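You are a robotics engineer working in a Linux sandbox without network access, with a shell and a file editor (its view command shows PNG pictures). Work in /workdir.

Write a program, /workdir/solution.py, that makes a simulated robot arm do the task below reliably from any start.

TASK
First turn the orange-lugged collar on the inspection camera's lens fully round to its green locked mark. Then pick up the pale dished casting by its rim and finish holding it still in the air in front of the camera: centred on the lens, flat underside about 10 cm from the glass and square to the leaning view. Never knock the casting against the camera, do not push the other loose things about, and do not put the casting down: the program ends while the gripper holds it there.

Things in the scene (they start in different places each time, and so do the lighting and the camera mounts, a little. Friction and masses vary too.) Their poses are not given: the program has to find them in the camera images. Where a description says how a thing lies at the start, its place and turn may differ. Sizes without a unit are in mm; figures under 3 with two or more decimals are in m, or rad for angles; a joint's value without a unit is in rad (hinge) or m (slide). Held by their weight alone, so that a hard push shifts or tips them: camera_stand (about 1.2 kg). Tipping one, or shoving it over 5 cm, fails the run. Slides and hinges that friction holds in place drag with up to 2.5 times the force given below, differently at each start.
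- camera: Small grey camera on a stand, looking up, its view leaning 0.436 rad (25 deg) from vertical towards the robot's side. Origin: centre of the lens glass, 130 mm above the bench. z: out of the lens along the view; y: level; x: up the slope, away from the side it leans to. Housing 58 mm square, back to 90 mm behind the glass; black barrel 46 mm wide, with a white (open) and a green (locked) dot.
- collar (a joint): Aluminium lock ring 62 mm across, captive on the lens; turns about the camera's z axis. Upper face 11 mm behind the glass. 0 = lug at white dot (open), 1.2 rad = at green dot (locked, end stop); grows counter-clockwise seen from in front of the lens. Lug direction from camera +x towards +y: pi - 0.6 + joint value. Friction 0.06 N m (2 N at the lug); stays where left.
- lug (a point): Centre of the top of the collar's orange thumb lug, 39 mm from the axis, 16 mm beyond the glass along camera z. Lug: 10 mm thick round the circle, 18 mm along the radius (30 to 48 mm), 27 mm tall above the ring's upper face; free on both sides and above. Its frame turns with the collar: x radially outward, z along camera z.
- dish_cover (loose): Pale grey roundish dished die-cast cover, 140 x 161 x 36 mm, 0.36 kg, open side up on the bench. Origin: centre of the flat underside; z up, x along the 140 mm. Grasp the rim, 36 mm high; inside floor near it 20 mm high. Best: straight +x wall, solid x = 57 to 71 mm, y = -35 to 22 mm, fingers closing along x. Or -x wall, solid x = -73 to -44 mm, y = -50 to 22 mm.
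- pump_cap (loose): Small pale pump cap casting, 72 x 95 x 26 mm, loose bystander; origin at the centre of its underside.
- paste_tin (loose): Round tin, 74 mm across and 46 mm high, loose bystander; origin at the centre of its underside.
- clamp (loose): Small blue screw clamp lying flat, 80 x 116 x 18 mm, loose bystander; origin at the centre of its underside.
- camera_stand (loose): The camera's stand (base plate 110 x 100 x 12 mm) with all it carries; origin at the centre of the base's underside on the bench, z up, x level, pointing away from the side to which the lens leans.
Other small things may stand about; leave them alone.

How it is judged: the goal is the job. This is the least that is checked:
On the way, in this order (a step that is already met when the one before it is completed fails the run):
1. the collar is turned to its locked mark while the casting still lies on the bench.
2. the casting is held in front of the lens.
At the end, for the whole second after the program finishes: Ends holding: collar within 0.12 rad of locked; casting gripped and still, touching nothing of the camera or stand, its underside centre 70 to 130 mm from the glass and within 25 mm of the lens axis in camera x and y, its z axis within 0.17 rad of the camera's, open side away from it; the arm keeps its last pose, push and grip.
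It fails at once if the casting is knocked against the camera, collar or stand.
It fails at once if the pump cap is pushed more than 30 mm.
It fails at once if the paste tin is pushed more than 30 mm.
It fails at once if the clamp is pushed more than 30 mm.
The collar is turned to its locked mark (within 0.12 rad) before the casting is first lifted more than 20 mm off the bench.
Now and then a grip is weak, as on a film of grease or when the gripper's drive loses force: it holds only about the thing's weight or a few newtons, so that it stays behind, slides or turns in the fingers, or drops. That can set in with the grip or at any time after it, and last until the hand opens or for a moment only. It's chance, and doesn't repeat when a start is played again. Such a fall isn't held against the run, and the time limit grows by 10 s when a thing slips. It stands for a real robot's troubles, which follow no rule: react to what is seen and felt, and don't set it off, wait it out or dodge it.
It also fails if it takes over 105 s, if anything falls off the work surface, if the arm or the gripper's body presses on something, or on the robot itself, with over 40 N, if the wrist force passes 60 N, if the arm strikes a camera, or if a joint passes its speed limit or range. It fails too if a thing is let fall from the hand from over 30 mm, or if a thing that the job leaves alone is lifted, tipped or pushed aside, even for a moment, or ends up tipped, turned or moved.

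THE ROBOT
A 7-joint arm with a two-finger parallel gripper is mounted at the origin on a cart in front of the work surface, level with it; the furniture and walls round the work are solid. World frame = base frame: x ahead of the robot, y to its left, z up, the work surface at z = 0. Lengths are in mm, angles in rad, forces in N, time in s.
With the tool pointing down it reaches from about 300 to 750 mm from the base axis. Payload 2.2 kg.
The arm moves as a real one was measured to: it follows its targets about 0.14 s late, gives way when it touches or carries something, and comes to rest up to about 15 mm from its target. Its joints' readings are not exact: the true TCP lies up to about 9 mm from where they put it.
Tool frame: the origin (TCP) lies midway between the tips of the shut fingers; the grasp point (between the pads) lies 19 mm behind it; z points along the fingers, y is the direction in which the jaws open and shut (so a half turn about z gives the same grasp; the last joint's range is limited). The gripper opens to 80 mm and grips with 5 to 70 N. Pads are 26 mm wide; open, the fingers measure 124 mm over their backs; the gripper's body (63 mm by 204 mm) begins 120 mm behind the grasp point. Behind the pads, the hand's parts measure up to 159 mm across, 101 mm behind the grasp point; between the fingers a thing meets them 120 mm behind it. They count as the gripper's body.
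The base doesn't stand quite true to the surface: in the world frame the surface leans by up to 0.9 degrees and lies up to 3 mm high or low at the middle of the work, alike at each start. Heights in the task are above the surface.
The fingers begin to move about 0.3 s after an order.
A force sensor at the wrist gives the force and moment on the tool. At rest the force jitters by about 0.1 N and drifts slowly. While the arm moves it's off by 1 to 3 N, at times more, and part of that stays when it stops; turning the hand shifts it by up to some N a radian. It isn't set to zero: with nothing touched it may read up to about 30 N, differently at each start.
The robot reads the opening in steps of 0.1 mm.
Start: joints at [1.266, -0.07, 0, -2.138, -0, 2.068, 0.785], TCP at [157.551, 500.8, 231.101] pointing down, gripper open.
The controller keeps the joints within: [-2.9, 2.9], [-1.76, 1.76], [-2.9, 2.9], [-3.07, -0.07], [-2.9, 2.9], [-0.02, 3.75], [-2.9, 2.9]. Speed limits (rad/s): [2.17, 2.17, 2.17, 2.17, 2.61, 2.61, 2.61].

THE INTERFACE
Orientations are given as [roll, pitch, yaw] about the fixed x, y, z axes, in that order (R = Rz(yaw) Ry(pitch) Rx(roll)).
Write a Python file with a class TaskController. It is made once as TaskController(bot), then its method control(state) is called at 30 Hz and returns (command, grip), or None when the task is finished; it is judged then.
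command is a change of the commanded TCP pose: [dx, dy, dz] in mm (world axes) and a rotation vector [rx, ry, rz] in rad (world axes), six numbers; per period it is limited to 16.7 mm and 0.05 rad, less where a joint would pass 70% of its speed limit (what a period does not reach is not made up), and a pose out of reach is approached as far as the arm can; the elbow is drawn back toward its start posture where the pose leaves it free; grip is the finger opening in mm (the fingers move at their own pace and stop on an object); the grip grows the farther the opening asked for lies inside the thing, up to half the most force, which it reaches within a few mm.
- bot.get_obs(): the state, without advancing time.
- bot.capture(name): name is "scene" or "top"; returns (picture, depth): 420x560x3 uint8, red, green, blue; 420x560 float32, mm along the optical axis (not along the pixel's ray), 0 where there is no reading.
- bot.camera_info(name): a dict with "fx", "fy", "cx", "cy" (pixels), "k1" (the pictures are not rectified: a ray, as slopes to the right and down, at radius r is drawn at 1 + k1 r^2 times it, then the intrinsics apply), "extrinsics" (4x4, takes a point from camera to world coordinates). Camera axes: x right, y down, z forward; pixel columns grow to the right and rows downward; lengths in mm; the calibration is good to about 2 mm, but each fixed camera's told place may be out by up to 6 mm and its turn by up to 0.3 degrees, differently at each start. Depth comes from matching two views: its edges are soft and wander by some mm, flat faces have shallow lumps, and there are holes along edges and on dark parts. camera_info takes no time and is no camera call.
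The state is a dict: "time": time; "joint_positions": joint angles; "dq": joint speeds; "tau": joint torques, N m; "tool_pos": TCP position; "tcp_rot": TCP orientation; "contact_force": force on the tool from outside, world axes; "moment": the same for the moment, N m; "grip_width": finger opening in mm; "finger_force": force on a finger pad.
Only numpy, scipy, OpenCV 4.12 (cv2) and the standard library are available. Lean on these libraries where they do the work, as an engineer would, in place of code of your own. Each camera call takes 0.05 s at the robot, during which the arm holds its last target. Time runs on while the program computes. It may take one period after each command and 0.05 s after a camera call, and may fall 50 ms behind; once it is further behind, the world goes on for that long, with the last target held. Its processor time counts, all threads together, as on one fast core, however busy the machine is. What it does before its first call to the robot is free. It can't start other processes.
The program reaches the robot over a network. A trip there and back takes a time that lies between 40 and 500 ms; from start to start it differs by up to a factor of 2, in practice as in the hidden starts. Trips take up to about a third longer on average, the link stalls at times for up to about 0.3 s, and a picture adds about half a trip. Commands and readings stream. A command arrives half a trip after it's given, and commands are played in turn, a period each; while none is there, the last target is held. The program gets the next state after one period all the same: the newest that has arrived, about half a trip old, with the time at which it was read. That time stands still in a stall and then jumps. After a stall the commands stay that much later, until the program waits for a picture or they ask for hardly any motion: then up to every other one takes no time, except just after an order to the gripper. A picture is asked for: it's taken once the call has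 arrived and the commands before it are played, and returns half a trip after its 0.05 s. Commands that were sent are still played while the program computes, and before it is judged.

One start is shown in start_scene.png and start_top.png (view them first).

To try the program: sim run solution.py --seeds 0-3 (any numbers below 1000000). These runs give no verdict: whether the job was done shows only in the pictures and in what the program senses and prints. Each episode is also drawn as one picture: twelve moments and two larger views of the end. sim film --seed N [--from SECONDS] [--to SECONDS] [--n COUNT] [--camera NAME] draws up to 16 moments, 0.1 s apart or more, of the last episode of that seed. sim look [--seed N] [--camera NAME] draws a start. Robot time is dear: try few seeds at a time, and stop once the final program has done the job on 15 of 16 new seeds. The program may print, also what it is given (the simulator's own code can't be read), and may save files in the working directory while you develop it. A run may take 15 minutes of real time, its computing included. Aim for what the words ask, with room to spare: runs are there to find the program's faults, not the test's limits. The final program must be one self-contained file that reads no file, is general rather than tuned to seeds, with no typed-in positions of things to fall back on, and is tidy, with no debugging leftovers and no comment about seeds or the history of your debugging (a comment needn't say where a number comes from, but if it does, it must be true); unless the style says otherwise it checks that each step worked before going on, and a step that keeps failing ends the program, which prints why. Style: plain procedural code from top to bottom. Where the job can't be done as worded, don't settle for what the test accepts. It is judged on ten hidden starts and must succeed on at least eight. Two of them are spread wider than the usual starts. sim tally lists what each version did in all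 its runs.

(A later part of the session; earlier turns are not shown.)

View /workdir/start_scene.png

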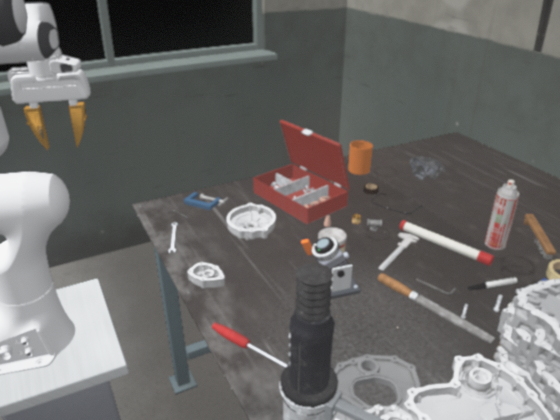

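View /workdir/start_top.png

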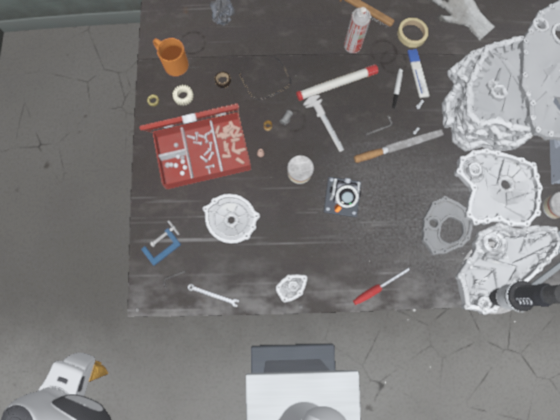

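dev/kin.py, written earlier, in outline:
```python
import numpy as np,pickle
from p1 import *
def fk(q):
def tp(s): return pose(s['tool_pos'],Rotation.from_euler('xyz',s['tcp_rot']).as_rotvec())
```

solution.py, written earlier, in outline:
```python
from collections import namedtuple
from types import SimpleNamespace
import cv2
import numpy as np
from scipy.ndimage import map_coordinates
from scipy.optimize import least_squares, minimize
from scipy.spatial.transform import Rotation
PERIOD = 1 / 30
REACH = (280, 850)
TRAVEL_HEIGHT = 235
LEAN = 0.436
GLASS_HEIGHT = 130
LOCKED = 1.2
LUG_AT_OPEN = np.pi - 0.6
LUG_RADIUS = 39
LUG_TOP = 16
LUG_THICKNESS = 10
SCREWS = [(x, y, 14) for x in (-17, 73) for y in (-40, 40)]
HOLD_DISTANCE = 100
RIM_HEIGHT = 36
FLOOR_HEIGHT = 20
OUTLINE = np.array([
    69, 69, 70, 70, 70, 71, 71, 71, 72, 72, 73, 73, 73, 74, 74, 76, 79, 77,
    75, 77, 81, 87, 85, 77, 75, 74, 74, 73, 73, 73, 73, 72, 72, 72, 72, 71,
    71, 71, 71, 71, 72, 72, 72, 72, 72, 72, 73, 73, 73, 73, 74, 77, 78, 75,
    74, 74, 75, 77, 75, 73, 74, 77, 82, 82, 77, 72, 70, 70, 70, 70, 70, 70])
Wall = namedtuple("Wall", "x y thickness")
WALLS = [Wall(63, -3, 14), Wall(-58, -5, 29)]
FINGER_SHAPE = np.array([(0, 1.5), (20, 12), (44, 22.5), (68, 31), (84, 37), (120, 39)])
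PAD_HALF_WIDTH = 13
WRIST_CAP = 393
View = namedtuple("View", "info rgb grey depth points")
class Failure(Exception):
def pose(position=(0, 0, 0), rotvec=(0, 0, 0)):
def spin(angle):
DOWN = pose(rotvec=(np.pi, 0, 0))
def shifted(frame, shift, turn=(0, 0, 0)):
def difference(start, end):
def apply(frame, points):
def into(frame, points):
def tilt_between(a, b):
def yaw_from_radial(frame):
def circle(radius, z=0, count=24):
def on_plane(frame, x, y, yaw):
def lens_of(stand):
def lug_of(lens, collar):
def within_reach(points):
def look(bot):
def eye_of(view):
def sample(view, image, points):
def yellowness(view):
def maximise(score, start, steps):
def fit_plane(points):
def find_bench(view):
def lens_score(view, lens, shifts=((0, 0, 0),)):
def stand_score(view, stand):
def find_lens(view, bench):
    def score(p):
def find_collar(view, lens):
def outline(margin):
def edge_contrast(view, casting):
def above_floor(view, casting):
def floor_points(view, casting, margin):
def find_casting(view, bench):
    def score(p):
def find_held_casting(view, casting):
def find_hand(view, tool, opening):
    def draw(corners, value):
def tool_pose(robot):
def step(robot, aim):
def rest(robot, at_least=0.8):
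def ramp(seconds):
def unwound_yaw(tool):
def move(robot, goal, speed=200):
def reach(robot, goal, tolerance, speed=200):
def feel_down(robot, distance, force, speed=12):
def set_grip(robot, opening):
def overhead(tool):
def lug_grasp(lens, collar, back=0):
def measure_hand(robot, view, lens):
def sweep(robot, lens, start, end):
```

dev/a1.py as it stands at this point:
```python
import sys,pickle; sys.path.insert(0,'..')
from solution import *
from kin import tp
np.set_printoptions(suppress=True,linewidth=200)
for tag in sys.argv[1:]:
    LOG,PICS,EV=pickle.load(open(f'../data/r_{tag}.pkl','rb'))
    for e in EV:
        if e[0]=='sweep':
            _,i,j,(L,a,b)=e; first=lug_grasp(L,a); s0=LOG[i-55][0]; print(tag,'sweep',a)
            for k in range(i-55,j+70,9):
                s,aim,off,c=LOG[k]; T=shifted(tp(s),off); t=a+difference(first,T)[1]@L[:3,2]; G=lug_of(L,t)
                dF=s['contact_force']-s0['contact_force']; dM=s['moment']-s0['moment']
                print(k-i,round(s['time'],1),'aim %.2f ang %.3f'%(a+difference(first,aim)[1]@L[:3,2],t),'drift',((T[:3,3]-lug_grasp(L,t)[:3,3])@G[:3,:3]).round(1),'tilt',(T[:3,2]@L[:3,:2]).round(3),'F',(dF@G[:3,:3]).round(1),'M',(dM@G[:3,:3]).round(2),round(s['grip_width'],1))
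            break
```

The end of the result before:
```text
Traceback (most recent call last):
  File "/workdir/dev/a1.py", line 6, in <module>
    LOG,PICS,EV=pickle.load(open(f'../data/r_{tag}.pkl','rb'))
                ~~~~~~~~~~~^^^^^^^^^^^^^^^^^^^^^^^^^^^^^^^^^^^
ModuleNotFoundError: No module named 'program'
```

```bash
cd /workdir/dev; sed -i 's/^from kin import tp/from kin import tp\nimport solution; sys.modules["program"]=solution/' a1.py; python3 a1.py 368.33 343.59
```

```text
368.33 sweep 0.060766212135316085
-55 9.9 aim 0.06 ang 0.062 drift [1.8 0.6 5.4] tilt [-0.003  0.   ] F [0. 0. 0.] M [0. 0. 0.] 40.0
-46 10.2 aim 0.06 ang 0.063 drift [ 1.9 -0.2  0.4] tilt [-0.003 -0.   ] F [-0.2 -0.3 -0. ] M [-0.  0. -0.] 40.0
-37 10.5 aim 0.06 ang 0.062 drift [ 1.6 -0.6  0.6] tilt [-0.003  0.   ] F [-0.4 -0.5 -0. ] M [-0.01 -0.    0.01] 40.0
-28 10.8 aim 0.06 ang 0.062 drift [ 1.2 -0.6  0.5] tilt [-0.003 -0.   ] F [-0.4 -0.3  0.1] M [-0.    0.01  0.  ] 40.0
-19 11.1 aim 0.06 ang 0.061 drift [ 1.  -0.6  0.5] tilt [-0.002 -0.   ] F [-0.3 -0.2 -0.1] M [-0.   -0.01  0.01] 38.4
-10 11.4 aim 0.06 ang 0.061 drift [ 0.8 -0.5  0.4] tilt [-0.002  0.   ] F [-0.2 -0.1 -0. ] M [-0.   -0.01  0.01] 13.5
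-1 11.7 aim 0.06 ang 0.061 drift [ 0.8 -0.5  0.3] tilt [-0.002 -0.   ] F [0.2 1.  1.4] M [ 0.33 -0.12  0.02] 7.5
8 12.0 aim 0.07 ang 0.061 drift [ 0.8 -0.5  0.3] tilt [-0.002 -0.   ] F [0.1 1.  1.3] M [ 0.33 -0.12  0.01] 7.5
17 12.3 aim 0.09 ang 0.061 drift [ 0.8 -0.5  0.3] tilt [-0.002 -0.   ] F [0.2 0.9 1.3] M [ 0.33 -0.12  0.01] 7.5
26 12.6 aim 0.12 ang 0.061 drift [ 0.8 -0.5  0.3] tilt [-0.002 -0.   ] F [0.4 1.  1.5] M [ 0.36 -0.18 -0.01] 7.5
35 12.9 aim 0.17 ang 0.067 drift [ 0.7 -0.8  0.3] tilt [-0.001 -0.   ] F [1.7 1.5 1.6] M [ 0.47 -0.63 -0.06] 7.5
44 13.2 aim 0.22 ang 0.095 drift [ 0.4 -1.8  0.1] tilt [ 0.001 -0.001] F [0.1 2.5 2. ] M [ 0.73 -0.19 -0.19] 7.5
53 13.5 aim 0.29 ang 0.146 drift [-0.2 -3.1 -0.4] tilt [ 0.002 -0.003] F [0.4 2.9 3.2] M [ 0.75 -0.14 -0.2 ] 7.5
62 13.8 aim 0.36 ang 0.205 drift [-1.1 -4.4 -1. ] tilt [ 0.003 -0.005] F [0.2 3.6 4.2] M [ 0.7  -0.16 -0.19] 7.5
71 14.1 aim 0.44 ang 0.272 drift [-2.5 -5.9 -1.8] tilt [ 0.005 -0.005] F [-0.2  3.6  5.5] M [ 0.66 -0.15 -0.2 ] 7.5
80 14.4 aim 0.53 ang 0.350 drift [-3.5 -6.4 -2.2] tilt [ 0.006 -0.003] F [0.3 4.  5. ] M [ 0.51 -0.21 -0.17] 7.5
89 14.7 aim 0.62 ang 0.429 drift [-3.9 -6.2 -2.2] tilt [0.006 0.001] F [0.5 3.7 4.6] M [ 0.31 -0.23 -0.14] 7.5
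98 15.0 aim 0.71 ang 0.514 drift [-4.3 -5.9 -2.2] tilt [0.007 0.005] F [0.4 3.8 3.7] M [ 0.09 -0.13 -0.12] 7.5
107 15.3 aim 0.79 ang 0.607 drift [-4.8 -5.6 -2.2] tilt [0.007 0.008] F [0.1 3.7 2.8] M [-0.09  0.05 -0.08] 7.5
116 15.6 aim 0.88 ang 0.699 drift [-5.2 -5.1 -2.3] tilt [0.007 0.012] F [-1.4  3.7  2.3] M [-0.17  0.22 -0.07] 7.5
125 15.9 aim 0.96 ang 0.775 drift [-5.3 -3.8 -2.3] tilt [0.007 0.013] F [-0.6  4.1  1.5] M [-0.26  0.35 -0.08] 7.5
134 16.2 aim 1.03 ang 0.868 drift [-4.9 -2.4 -2.3] tilt [0.006 0.016] F [-0.7  5.3  0.5] M [-0.28  0.53 -0.08] 7.5
143 16.5 aim 1.10 ang 0.945 drift [-4.3 -1.4 -2.3] tilt [0.005 0.017] F [-0.9  5.4  0.1] M [-0.29  0.67 -0.1 ] 7.5
152 16.8 aim 1.15 ang 1.018 drift [-3.8 -0.8 -2.3] tilt [0.004 0.019] F [-0.5  5.9 -0.2] M [-0.28  0.71 -0.1 ] 7.5
161 17.1 aim 1.19 ang 1.082 drift [-3.6 -0.6 -2.3] tilt [0.004 0.019] F [-0.1  6.4  0.4] M [-0.27  0.7  -0.1 ] 7.5
170 17.4 aim 1.23 ang 1.137 drift [-3.5 -0.4 -2.4] tilt [0.004 0.019] F [ 0.9  6.8 -0.7] M [-0.26  0.67 -0.1 ] 7.5
179 17.6 aim 1.24 ang 1.169 drift [-3.4 -0.2 -2.4] tilt [0.004 0.019] F [ 0.9  6.6 -1. ] M [-0.28  0.65 -0.11] 7.5
188 18.0 aim 1.25 ang 1.207 drift [-3.2 -0.1 -2.5] tilt [0.004 0.019] F [ 1.1  6.9 -0.5] M [-0.28  0.66 -0.1 ] 7.5
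197 18.3 aim 1.25 ang 1.223 drift [-3.1  0.1 -2.5] tilt [0.003 0.019] F [ 1.1  7.3 -0.9] M [-0.28  0.65 -0.1 ] 7.5
206 18.6 aim 1.25 ang 1.226 drift [-3.   0.1 -2.5] tilt [0.003 0.019] F [ 1.3  7.3 -0.8] M [-0.27  0.65 -0.11] 7.5
215 18.9 aim 1.23 ang 1.227 drift [-2.9  0.2 -2.4] tilt [0.003 0.019] F [ 1.4  7.2 -1.1] M [-0.3   0.65 -0.1 ] 7.5
224 19.2 aim 1.23 ang 1.227 drift [-2.8  0.2 -2.4] tilt [0.003 0.019] F [ 1.3  7.2 -1.2] M [-0.29  0.65 -0.11] 7.5
233 19.5 aim 1.23 ang 1.227 drift [-2.8  0.2 -2.4] tilt [0.003 0.019] F [ 1.3  7.3 -1.1] M [-0.27  0.65 -0.1 ] 7.5
242 19.8 aim 1.23 ang 1.229 drift [ 2.9  2.3 -4.5] tilt [-0.003  0.013] F [ 3.7  8.2 -0.2] M [ 0.19 -0.16 -0.04] 34.0
251 20.1 aim 1.23 ang 1.229 drift [ 3.2  2.4 -4.2] tilt [-0.003  0.013] F [ 3.6  8.  -0. ] M [ 0.19 -0.13 -0.05] 40.0
260 20.4 aim 1.23 ang 1.229 drift [ 3.3  2.3 -4.2] tilt [-0.003  0.013] F [ 3.5  8.2 -0. ] M [ 0.19 -0.14 -0.05] 40.0
269 20.7 aim 1.23 ang 1.231 drift [ 2.3  2.1 -1.8] tilt [-0.001  0.015] F [ 3.8  8.2 -0.9] M [ 0.17 -0.13 -0.04] 40.0
278 21.0 aim 1.23 ang 1.236 drift [ 0.2  3.5 12.1] tilt [0.007 0.013] F [ 4.   8.7 -0.5] M [ 0.17 -0.16 -0.05] 40.0
343.59 sweep 0.1181088046046706
-55 15.3 aim 0.12 ang 0.097 drift [-0.2 -0.4 -0.5] tilt [-0.002 -0.001] F [0. 0. 0.] M [0. 0. 0.] 40.0
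-46 15.6 aim 0.12 ang 0.117 drift [-0.7  0.3 -0.3] tilt [-0.001 -0.   ] F [-0.3 -0.2 -0.4] M [0.02 0.03 0.01] 40.0
-37 15.9 aim 0.12 ang 0.118 drift [-0.6 -0.2 -0.4] tilt [-0.  0.] F [-0.3 -0.1 -0.2] M [0.02 0.01 0.01] 40.0
-28 16.2 aim 0.12 ang 0.118 drift [-0.6 -0.2 -0.3] tilt [-0.  0.] F [-0.3 -0.  -0.2] M [0.01 0.01 0.01] 40.0
-19 16.5 aim 0.12 ang 0.118 drift [-0.7 -0.2 -0.3] tilt [0.    0.001] F [-0.5 -0.1 -0.3] M [0.02 0.01 0.01] 40.0
-10 16.8 aim 0.12 ang 0.117 drift [-0.7 -0.3 -0.3] tilt [0.    0.001] F [-0.6 -0.2 -0.1] M [0.02 0.02 0.  ] 25.1
-1 17.1 aim 0.12 ang 0.116 drift [-0.7  0.7 -0.5] tilt [-0.  0.] F [0.3 0.3 0.8] M [ 0.2  -0.23 -0.06] 7.6
8 17.4 aim 0.12 ang 0.116 drift [-0.7  0.8 -0.5] tilt [-0.     0.001] F [0.3 0.4 0.7] M [ 0.2  -0.2  -0.05] 7.6
17 17.7 aim 0.15 ang 0.116 drift [-0.7  0.8 -0.5] tilt [-0.     0.001] F [0.4 0.5 0.6] M [ 0.21 -0.21 -0.04] 7.6
26 17.9 aim 0.18 ang 0.115 drift [-0.7  0.8 -0.5] tilt [-0.     0.001] F [0.4 0.6 0.6] M [ 0.25 -0.2  -0.04] 7.6
35 18.3 aim 0.23 ang 0.125 drift [-0.8  0.6 -0.5] tilt [-0.     0.001] F [0.8 0.8 0.4] M [ 0.29 -0.32 -0.08] 7.6
44 18.6 aim 0.28 ang 0.149 drift [-0.9  0.6 -0.5] tilt [-0.     0.001] F [0.9 0.2 0.4] M [ 0.25 -0.44 -0.07] 7.6
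53 18.9 aim 0.35 ang 0.189 drift [-1.1  0.6 -0.6] tilt [-0. -0.] F [1.3 0.5 0.6] M [ 0.24 -0.47 -0.07] 7.6
62 19.2 aim 0.42 ang 0.239 drift [-1.1  0.7 -0.6] tilt [-0. -0.] F [1.7 0.  0.4] M [ 0.19 -0.55 -0.04] 7.6
71 19.5 aim 0.51 ang 0.305 drift [-1.1  0.7 -0.6] tilt [0.001 0.   ] F [ 1.3  0.1 -0.3] M [ 0.2  -0.45 -0.02] 7.6
80 19.8 aim 0.59 ang 0.376 drift [-0.9  0.6 -0.6] tilt [ 0.001 -0.   ] F [-1.  -0.7 -1.9] M [ 0.19  0.13 -0.01] 7.6
89 20.1 aim 0.68 ang 0.449 drift [-0.5  0.6 -0.4] tilt [ 0.002 -0.   ] F [-0.7 -0.  -1.8] M [0.18 0.17 0.02] 7.6
98 20.3 aim 0.77 ang 0.518 drift [-0.1  0.5 -0.2] tilt [ 0.002 -0.001] F [-0.9 -0.3 -2.5] M [0.16 0.16 0.04] 7.6
107 20.6 aim 0.85 ang 0.607 drift [ 0.1  0.4 -0.2] tilt [ 0.004 -0.002] F [-0.4 -0.2 -2.4] M [0.14 0.11 0.08] 7.6
116 21.0 aim 0.94 ang 0.703 drift [ 0.3  0.3 -0.2] tilt [ 0.005 -0.004] F [-0.5 -0.9 -1.6] M [0.05 0.   0.09] 7.6
125 21.3 aim 1.01 ang 0.795 drift [ 0.4  0.1 -0.1] tilt [ 0.005 -0.004] F [-0.8 -1.3 -1.9] M [0.07 0.   0.11] 7.6
134 21.5 aim 1.08 ang 0.864 drift [ 0.5 -0.  -0.1] tilt [ 0.004 -0.004] F [-0.2 -1.2 -2.4] M [ 0.08 -0.03  0.13] 7.6
143 21.9 aim 1.14 ang 0.961 drift [ 0.6 -0.2 -0.1] tilt [ 0.003 -0.003] F [-0.2 -2.  -1.8] M [ 0.05 -0.09  0.16] 7.6
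152 22.2 aim 1.18 ang 1.030 drift [ 0.7 -0.4 -0.1] tilt [ 0.003 -0.002] F [-0.1 -2.1 -2. ] M [ 0.04 -0.14  0.17] 7.6
161 22.5 aim 1.22 ang 1.096 drift [ 0.7 -0.5 -0.1] tilt [ 0.002 -0.001] F [ 0.5 -2.1 -1.5] M [ 0.03 -0.23  0.18] 7.6
170 22.7 aim 1.24 ang 1.140 drift [ 0.7 -0.6 -0. ] tilt [ 0.002 -0.   ] F [ 0.3 -2.5 -1.5] M [ 0.   -0.25  0.19] 7.6
179 23.1 aim 1.25 ang 1.191 drift [ 0.8 -0.7 -0. ] tilt [0.002 0.001] F [ 0.7 -2.5 -1.9] M [-0.02 -0.34  0.22] 7.6
188 23.4 aim 1.25 ang 1.219 drift [ 0.8 -0.8 -0. ] tilt [0.001 0.001] F [ 0.9 -2.5 -1.1] M [-0.04 -0.41  0.2 ] 7.6
197 23.7 aim 1.25 ang 1.235 drift [ 0.9 -0.8 -0.2] tilt [0.001 0.002] F [ 1.5 -2.6 -1.3] M [-0.07 -0.47  0.19] 7.6
206 24.0 aim 1.24 ang 1.238 drift [ 0.9 -0.8 -0.2] tilt [0.001 0.002] F [ 1.5 -2.4 -1.4] M [-0.05 -0.52  0.2 ] 7.6
215 24.3 aim 1.24 ang 1.238 drift [ 0.9 -0.8 -0.2] tilt [0.001 0.002] F [ 1.8 -2.4 -1.2] M [-0.05 -0.6   0.21] 7.6
224 24.6 aim 1.24 ang 1.238 drift [ 0.9 -0.8 -0.2] tilt [0.001 0.002] F [ 1.9 -2.4 -1.3] M [-0.04 -0.61  0.22] 7.6
233 24.9 aim 1.24 ang 1.241 drift [ 0.4 -0.4  0. ] tilt [0.001 0.002] F [ 0.2 -2.8 -0.5] M [-0.13 -0.04  0.31] 14.5
242 25.2 aim 1.24 ang 1.243 drift [-1.9  1.5  1.1] tilt [0.005 0.002] F [-0.1 -2.7 -0.2] M [-0.12 -0.03  0.3 ] 39.5
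251 25.5 aim 1.24 ang 1.244 drift [-1.9  1.5  1.1] tilt [0.005 0.002] F [ 0.  -2.8 -0.4] M [-0.12 -0.01  0.31] 40.0
260 25.8 aim 1.24 ang 1.244 drift [-1.9  1.4  1.1] tilt [0.005 0.002] F [-0.  -2.8 -0.3] M [-0.12 -0.02  0.3 ] 40.0
269 26.0 aim 1.24 ang 1.244 drift [-1.9  1.4  1.1] tilt [0.005 0.003] F [ 0.  -2.9 -0.1] M [-0.13 -0.03  0.3 ] 40.0
```

```bash
cd /workdir/dev; cat > a2.py <<'E'
import sys,pickle; sys.path.insert(0,'..')
from solution import *
from kin import tp
import solution; sys.modules["program"]=solution
np.set_printoptions(suppress=True,linewidth=200)
w=lambda s:np.r_[s['contact_force']@tp(s)[:3,:3],s['moment']@tp(s)[:3,:3]]
for tag in sys.argv[1:]:
    LOG,PICS,EV=pickle.load(open(f'../data/r_{tag}.pkl','rb'))
    for e in EV:
        if e[0]=='sweep':
            _,i,j,(L,a,b)=e; first=lug_grasp(L,a); s0=LOG[i-25][0]; print(tag,'sweep',a)
            for k in range(i-25,j+60,12):
                s,aim,off,c=LOG[k]; T=shifted(tp(s),off); t=a+difference(first,T)[1]@L[:3,2]; d=w(s)-w(s0)
                print(k-i,'ang %.3f'%t,'drift',((T[:3,3]-lug_grasp(L,t)[:3,3])@T[:3,:3]).round(1),'F',d[:3].round(1),'FfromM',(np.array([d[4],-d[3]])/.2).round(1),'Mz %.2f'%d[5],round(s['grip_width'],1))
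            break
    print('carry')
    i=[e for e in EV if e[0]=='grasp_rim'][0][2]
    for k in range(i-150,len(LOG),15):
        s,aim,off,c=LOG[k]; d=w(s)-w(LOG[i-150][0]); print(k-i,(s['tool_pos']+off).round(1),aim[2,3].round(1),d.round(2),round(s['grip_width'],1),round(s['finger_force'],1))
E
python3 a2.py 368.33 343.59
```

```text
368.33 sweep 0.060766212135316085
-25 ang 0.062 drift [ 1.2  0.6 -0.5] F [0. 0. 0.] FfromM [ 0. -0.] Mz 0.00 40.0
-13 ang 0.061 drift [ 0.9  0.6 -0.4] F [ 0.1 -0.4  0.1] FfromM [-0. -0.] Mz 0.01 21.0
-1 ang 0.061 drift [ 0.8  0.5 -0.3] F [ 0.6 -1.4 -1.4] FfromM [ 0.6 -1.7] Mz -0.01 7.5
11 ang 0.061 drift [ 0.8  0.5 -0.3] F [ 0.6 -1.4 -1.3] FfromM [ 0.6 -1.6] Mz 0.00 7.5
23 ang 0.061 drift [ 0.8  0.5 -0.3] F [ 0.7 -1.3 -1.3] FfromM [ 0.7 -1.7] Mz 0.01 7.5
35 ang 0.067 drift [ 0.7  0.8 -0.3] F [ 2.1 -1.8 -1.7] FfromM [ 3.2 -2.3] Mz 0.07 7.5
47 ang 0.109 drift [ 0.2  2.2 -0. ] F [ 0.5 -2.9 -1.8] FfromM [ 0.9 -3.5] Mz 0.20 7.5
59 ang 0.177 drift [-0.7  3.8  0.7] F [ 0.7 -2.5 -3.6] FfromM [ 0.9 -3.2] Mz 0.21 7.5
71 ang 0.272 drift [-2.5  5.9  1.8] F [ 0.9 -2.3 -5.6] FfromM [ 1.1 -2.4] Mz 0.20 7.5
83 ang 0.361 drift [-3.5  6.4  2.2] F [ 1.3 -1.6 -5.3] FfromM [ 1.6 -1.1] Mz 0.18 7.5
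95 ang 0.475 drift [-4.1  6.   2.2] F [ 1.9 -0.9 -3.9] FfromM [1.3 0.9] Mz 0.14 7.5
107 ang 0.607 drift [-4.7  5.6  2.3] F [ 1.7  0.5 -2.9] FfromM [0.3 3. ] Mz 0.11 7.5
119 ang 0.731 drift [-5.2  4.5  2.4] F [ 0.3  1.5 -2. ] FfromM [-0.9  4.3] Mz 0.10 7.5
131 ang 0.841 drift [-5.1  2.8  2.4] F [ 0.5  1.4 -1.4] FfromM [-2.1  5.1] Mz 0.11 7.5
143 ang 0.945 drift [-4.3  1.4  2.3] F [ 0.1  1.7 -0.3] FfromM [-3.3  5.6] Mz 0.12 7.5
155 ang 1.039 drift [-3.7  0.7  2.3] F [-0.1  1.5  0.2] FfromM [-3.6  5.9] Mz 0.13 7.5
167 ang 1.116 drift [-3.5  0.4  2.4] F [0.9 1.7 0.2] FfromM [-3.7  6.2] Mz 0.11 7.5
179 ang 1.169 drift [-3.3  0.2  2.5] F [1.  2.2 0.8] FfromM [-3.7  6.5] Mz 0.14 7.5
191 ang 1.214 drift [-3.1 -0.   2.5] F [0.8 2.2 0.5] FfromM [-3.9  6.7] Mz 0.12 7.5
203 ang 1.226 drift [-3.  -0.2  2.5] F [1.1 1.9 0.8] FfromM [-3.9  6.8] Mz 0.13 7.5
215 ang 1.227 drift [-2.8 -0.2  2.5] F [1.2 2.  1. ] FfromM [-3.9  6.9] Mz 0.13 7.5
227 ang 1.227 drift [-2.8 -0.3  2.5] F [1.1 1.9 1. ] FfromM [-3.9  6.8] Mz 0.13 7.5
239 ang 1.229 drift [ 2.1 -2.   4.2] F [ 3.7  0.9 -0. ] FfromM [0.2 4.3] Mz 0.06 28.2
251 ang 1.229 drift [ 3.3 -2.4  4.1] F [ 3.3  1.2 -0.1] FfromM [-0.   4.4] Mz 0.07 40.0
263 ang 1.229 drift [ 3.3 -2.4  4.1] F [3.3 1.2 0.1] FfromM [-0.   4.5] Mz 0.06 40.0
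carry
-150 [654.2  -7.5  49.3] 44.5 [0. 0. 0. 0. 0. 0.] 40.0 0.0
-135 [654.5  -7.4  45. ] 38.5 [-0.26  0.12  0.11  0.01 -0.01 -0.01] 40.0 0.0
-120 [654.7  -7.4  38.8] 32.5 [-0.04  0.13 -0.08  0.01 -0.01 -0.  ] 40.0 0.0
-105 [654.9  -7.3  32.8] 26.5 [-0.03 -0.39  0.17  0.01 -0.   -0.  ] 40.0 0.0
-90 [655.   -7.3  28.1] 20.5 [-0.05 -0.02  0.31  0.01 -0.   -0.01] 40.0 0.0
-75 [655.1  -7.3  21.9] 19.1 [-0.48  0.13  0.34  0.01 -0.02  0.  ] 40.0 0.0
-60 [655.2  -7.3  18.6] 22.1 [-0.82 -0.97 -1.96  0.25 -0.14 -0.01] 40.0 1.3
-45 [655.2  -7.3  18.6] 18.6 [-0.81 -0.84 -2.01  0.23 -0.14  0.  ] 40.0 1.4
-30 [655.2  -7.3  18.6] 18.6 [-0.78 -0.78 -1.92  0.24 -0.13 -0.01] 40.0 1.4
-15 [656.4  -6.7  18.9] 18.6 [-2.24 -1.77 -1.97  0.32 -0.68  0.21] 12.0 35.1
0 [656.4  -6.8  18.9] 19.0 [-0.28  0.3   0.99 -0.1   0.04 -0.05] 12.0 35.0
15 [656.4  -6.8  18.9] 52.5 [-0.1   0.36  0.98 -0.1   0.03 -0.05] 12.0 35.0
30 [655.5  -7.   32.6] 127.0 [-0.79  0.68  4.86  0.27  0.02 -0.01] 12.0 35.1
45 [656.6  -6.5 110.4] 201.4 [ 0.08 -0.13  4.7   0.23  0.01 -0.  ] 12.0 35.0
60 [656.   -6.2 186.3] 234.9 [-0.08  0.51  3.58  0.22  0.01 -0.  ] 12.0 35.0
75 [656.8  -6.1 220.6] 236.5 [-0.71  0.21  3.76  0.23 -0.01 -0.01] 12.0 35.0
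90 [671.9  -3.5 224.3] 240.3 [-1.41  0.55  4.91  0.33 -0.12 -0.01] 12.0 35.0
105 [693.3  17.  227.3] 243.4 [-0.87 -0.31  3.53  0.72 -0.5   0.06] 12.0 35.0
120 [710.2  30.5 228.7] 243.8 [-0.7  -0.27  3.41  0.71 -1.11  0.14] 12.0 35.1
135 [711.4  32.1 229.2] 243.8 [-1.18 -0.04  4.01  0.62 -1.22  0.14] 12.0 35.1
150 [711.5  32.  229.5] 229.5 [-1.17  0.08  4.1   0.63 -1.22  0.14] 12.0 35.1
165 [711.4  31.8 229.5] 236.5 [-1.04  0.2   4.16  0.61 -1.21  0.13] 12.0 35.1
180 [684.3  82.4 236. ] 250.7 [ 0.03  0.9   3.74  0.58 -1.21  0.14] 12.0 35.1
195 [612.1 192.9 250.9] 261.7 [-2.04  1.39  3.12  0.73 -1.3   0.15] 12.0 35.1
210 [549.7 277.3 261.9] 255.1 [-1.44 -1.44  3.67  0.86 -1.35  0.16] 12.0 35.1
225 [540.9 285.5 261.2] 235.8 [-0.86 -0.39  3.51  0.79 -1.27  0.15] 12.0 35.1
240 [546.5 277.9 242.4] 235.8 [-1.71 -0.56  4.06  0.81 -1.3   0.15] 12.0 35.1
255 [546.3 278.9 241.3] 241.0 [-1.44 -0.18  3.63  0.79 -1.3   0.15] 12.0 35.1
270 [546.5 278.8 241.4] 235.8 [-1.54 -0.11  3.61  0.78 -1.32  0.14] 12.0 35.1
285 [550.7 279.9 234.8] 235.8 [-1.55  0.16  3.81  0.78 -1.31  0.15] 12.0 35.1
300 [550.5 280.4 234.5] 235.4 [-1.49 -0.26  3.71  0.78 -1.31  0.15] 12.0 35.1
315 [550.6 280.5 234.7] 235.8 [-1.62 -0.04  4.08  0.76 -1.34  0.15] 12.0 35.1
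330 [552.8 282.1 235.8] 235.8 [-1.54  0.12  3.71  0.75 -1.32  0.16] 12.0 35.1
343.59 sweep 0.1181088046046706
-25 ang 0.118 drift [ 0.7 -0.2  0.3] F [0. 0. 0.] FfromM [ 0. -0.] Mz 0.00 40.0
-13 ang 0.118 drift [ 0.7 -0.3  0.3] F [-0.  -0.1  0.1] FfromM [ 0. -0.] Mz 0.02 34.5
-1 ang 0.116 drift [0.7 0.7 0.5] F [-0.7  0.5 -1. ] FfromM [-1.1  0.9] Mz 0.08 7.6
11 ang 0.116 drift [0.7 0.8 0.5] F [-0.7  0.5 -0.9] FfromM [-1.   0.9] Mz 0.06 7.6
23 ang 0.115 drift [0.7 0.8 0.5] F [-0.7  0.7 -0.8] FfromM [-1.  1.] Mz 0.05 7.6
35 ang 0.125 drift [0.8 0.6 0.5] F [-1.2  0.9 -0.6] FfromM [-1.6  1.3] Mz 0.09 7.6
47 ang 0.161 drift [1.  0.6 0.5] F [-1.9  1.1 -0.4] FfromM [-2.5  1.1] Mz 0.08 7.6
59 ang 0.221 drift [1.1 0.7 0.6] F [-2.5  0.9 -0.6] FfromM [-2.8  0.9] Mz 0.06 7.6
71 ang 0.305 drift [1.1 0.7 0.6] F [-2.7  1.2  0.1] FfromM [-2.8  0.5] Mz 0.04 7.6
83 ang 0.401 drift [0.8 0.6 0.5] F [-1.1  1.1  2.1] FfromM [0.  0.1] Mz 0.01 7.6
95 ang 0.490 drift [0.3 0.6 0.3] F [-1.7  1.4  2.3] FfromM [-0.1 -0.2] Mz -0.03 7.6
107 ang 0.607 drift [-0.1  0.4  0.2] F [-3.1  1.9  2.3] FfromM [-0.8 -0.7] Mz -0.07 7.6
119 ang 0.732 drift [-0.3  0.2  0.1] F [-3.6  1.1  1.6] FfromM [-1.3 -1.5] Mz -0.08 7.6
131 ang 0.841 drift [-0.4  0.   0.1] F [-4.8  1.3  2.3] FfromM [-1.7 -1.9] Mz -0.10 7.6
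143 ang 0.961 drift [-0.6 -0.2  0.1] F [-6.   0.6  1.6] FfromM [-2.2 -2.4] Mz -0.15 7.6
155 ang 1.050 drift [-0.7 -0.4  0.1] F [-6.7  0.3  1.2] FfromM [-2.6 -2.8] Mz -0.15 7.6
167 ang 1.134 drift [-0.7 -0.6  0. ] F [-7.7 -0.2  1.5] FfromM [-3.  -3.2] Mz -0.18 7.6
179 ang 1.191 drift [-0.8 -0.7  0. ] F [-8.6 -0.2  1.8] FfromM [-3.5 -3.6] Mz -0.20 7.6
191 ang 1.227 drift [-0.9 -0.8  0.1] F [-9.  -0.5  1.1] FfromM [-3.9 -4.1] Mz -0.18 7.6
203 ang 1.238 drift [-0.9 -0.8  0.2] F [-9.7 -0.2  1.2] FfromM [-4.3 -4.1] Mz -0.18 7.6
215 ang 1.238 drift [-0.9 -0.8  0.2] F [-10.1  -0.2   1. ] FfromM [-4.8 -4. ] Mz -0.20 7.6
227 ang 1.238 drift [-0.9 -0.8  0.2] F [-10.1  -0.2   1. ] FfromM [-4.8 -4. ] Mz -0.20 7.6
239 ang 1.243 drift [ 1.6  1.3 -1. ] F [-8.1 -0.7  0.1] FfromM [-1.9 -4.3] Mz -0.29 33.2
251 ang 1.244 drift [ 1.9  1.5 -1.1] F [-8.4 -0.6  0.2] FfromM [-1.9 -4.4] Mz -0.29 40.0
263 ang 1.244 drift [ 1.9  1.4 -1.1] F [-8.4 -0.6  0.1] FfromM [-2.  -4.4] Mz -0.29 40.0
carry
-150 [579.7  87.1  35.5] 28.3 [0. 0. 0. 0. 0. 0.] 40.0 0.0
-135 [580.   87.   31.5] 22.3 [-0.04  0.18 -0.09  0.01 -0.01  0.  ] 40.0 0.0
-120 [580.2  87.   25.7] 16.3 [ 0.09  0.34  0.18 -0.02  0.02 -0.  ] 40.0 0.0
-105 [580.4  86.9  19.3] 10.3 [-0.03  0.13  0.02 -0.   -0.   -0.  ] 40.0 0.0
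-90 [580.5  86.9  13.2] 4.3 [ 0.01 -0.05  0.42  0.01 -0.01  0.  ] 40.0 0.0
-75 [580.7  86.8   8.5] 5.8 [ 0.07 -1.06 -2.85  0.29 -0.    0.  ] 40.0 1.4
-60 [580.7  86.8   8.3] 6.7 [-0.04 -1.73 -4.02  0.42 -0.03  0.01] 40.0 2.2
-45 [580.9  86.9   8.4] 8.4 [ 0.06 -1.45 -2.73  0.39 -0.    0.  ] 40.0 1.5
-30 [580.9  86.9   8.4] 8.4 [-0.05 -1.42 -2.72  0.36 -0.01  0.  ] 40.0 1.5
-15 [581.3  86.7   8. ] 8.4 [-0.32  0.13  0.5   0.   -0.   -0.01] 21.8 0.0
0 [581.5  87.    7.6] 7.8 [ 0.04  0.02 -0.13 -0.06  0.03 -0.03] 12.0 35.0
15 [581.5  87.    7.6] 40.9 [ 0.07  0.05 -0.01 -0.05  0.03 -0.02] 12.0 35.0
30 [582.9  87.   11.5] 115.7 [0.04 0.43 4.75 0.21 0.04 0.  ] 12.0 35.0
45 [584.8  86.3  56.5] 193.4 [0.64 0.61 4.97 0.26 0.05 0.  ] 12.1 35.1
60 [585.3  85.5 140.3] 233.8 [ 0.95 -0.58  5.09  0.23  0.08  0.  ] 12.1 35.1
75 [585.4  84.9 205. ] 235.9 [0.2  0.66 4.28 0.23 0.1  0.01] 12.1 35.1
90 [586.2  84.9 217. ] 239.3 [ 0.01  0.29  4.42  0.22  0.08 -0.03] 12.1 35.1
105 [598.4  98.3 221. ] 244.2 [ 0.07  1.91  5.16  0.3   0.06 -0.04] 12.1 35.1
120 [617.8 116.5 225.1] 249.0 [ 2.49  3.85  4.75  0.42 -0.04 -0.01] 12.1 35.1
135 [637.3 133.8 229.5] 252.3 [ 3.95  4.63  3.84  0.39 -0.34  0.11] 12.1 35.1
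150 [652.  146.6 232.7] 253.0 [ 6.23  6.24  4.76  0.1  -0.56  0.24] 12.1 35.1
165 [660.  153.7 234.7] 253.0 [ 7.7   6.5   4.92 -0.15 -0.67  0.3 ] 12.0 35.1
180 [660.4 153.5 234.9] 234.9 [ 7.67  6.59  4.91 -0.18 -0.65  0.3 ] 12.0 35.1
195 [660.4 153.5 234.9] 238.1 [ 7.6   6.7   4.83 -0.19 -0.64  0.3 ] 12.0 35.1
210 [658.1 144.1 235.3] 247.7 [ 7.84  5.7   4.58 -0.01 -0.64  0.32] 12.0 35.1
225 [631.9  60.8 243.7] 257.8 [ 7.15  6.6   4.2  -0.05 -0.65  0.32] 12.0 35.1
240 [583.2 -56.5 254.5] 262.1 [ 8.01  6.69  5.09 -0.16 -0.68  0.31] 12.0 35.1
255 [ 545.7 -140.8  261.6] 241.1 [ 7.3   6.    5.16 -0.03 -0.73  0.3 ] 12.0 35.1
270 [ 535.3 -166.1  262.3] 234.8 [ 7.59  6.94  4.25 -0.26 -0.69  0.28] 12.0 35.1
285 [ 536.8 -159.6  244.1] 234.8 [ 7.45  6.93  4.39 -0.2  -0.73  0.29] 12.0 35.1
300 [ 538.1 -160.4  240.2] 238.8 [ 7.21  7.01  4.61 -0.21 -0.72  0.28] 12.0 35.1
315 [ 538.3 -160.3  241.4] 234.8 [ 7.3   6.86  4.25 -0.2  -0.73  0.28] 12.0 35.1
330 [ 539.4 -159.9  238.9] 234.8 [ 6.96  6.49  4.68 -0.2  -0.74  0.28] 12.0 35.1
345 [ 543.5 -160.4  232.5] 234.8 [ 7.15  6.79  4.33 -0.17 -0.73  0.28] 12.0 35.1
360 [ 543.7 -160.6  233.2] 234.8 [ 7.18  6.8   4.49 -0.18 -0.73  0.28] 12.0 35.1
375 [ 543.8 -160.7  233.4] 234.8 [ 7.08  6.65  4.57 -0.18 -0.74  0.28] 12.0 35.1
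390 [ 548.8 -162.7  235.4] 234.8 [ 7.24  6.72  4.35 -0.19 -0.74  0.27] 12.0 35.1
405 [ 549.1 -163.   235.2] 235.0 [ 6.94  6.5   4.27 -0.16 -0.76  0.28] 12.0 35.1
```

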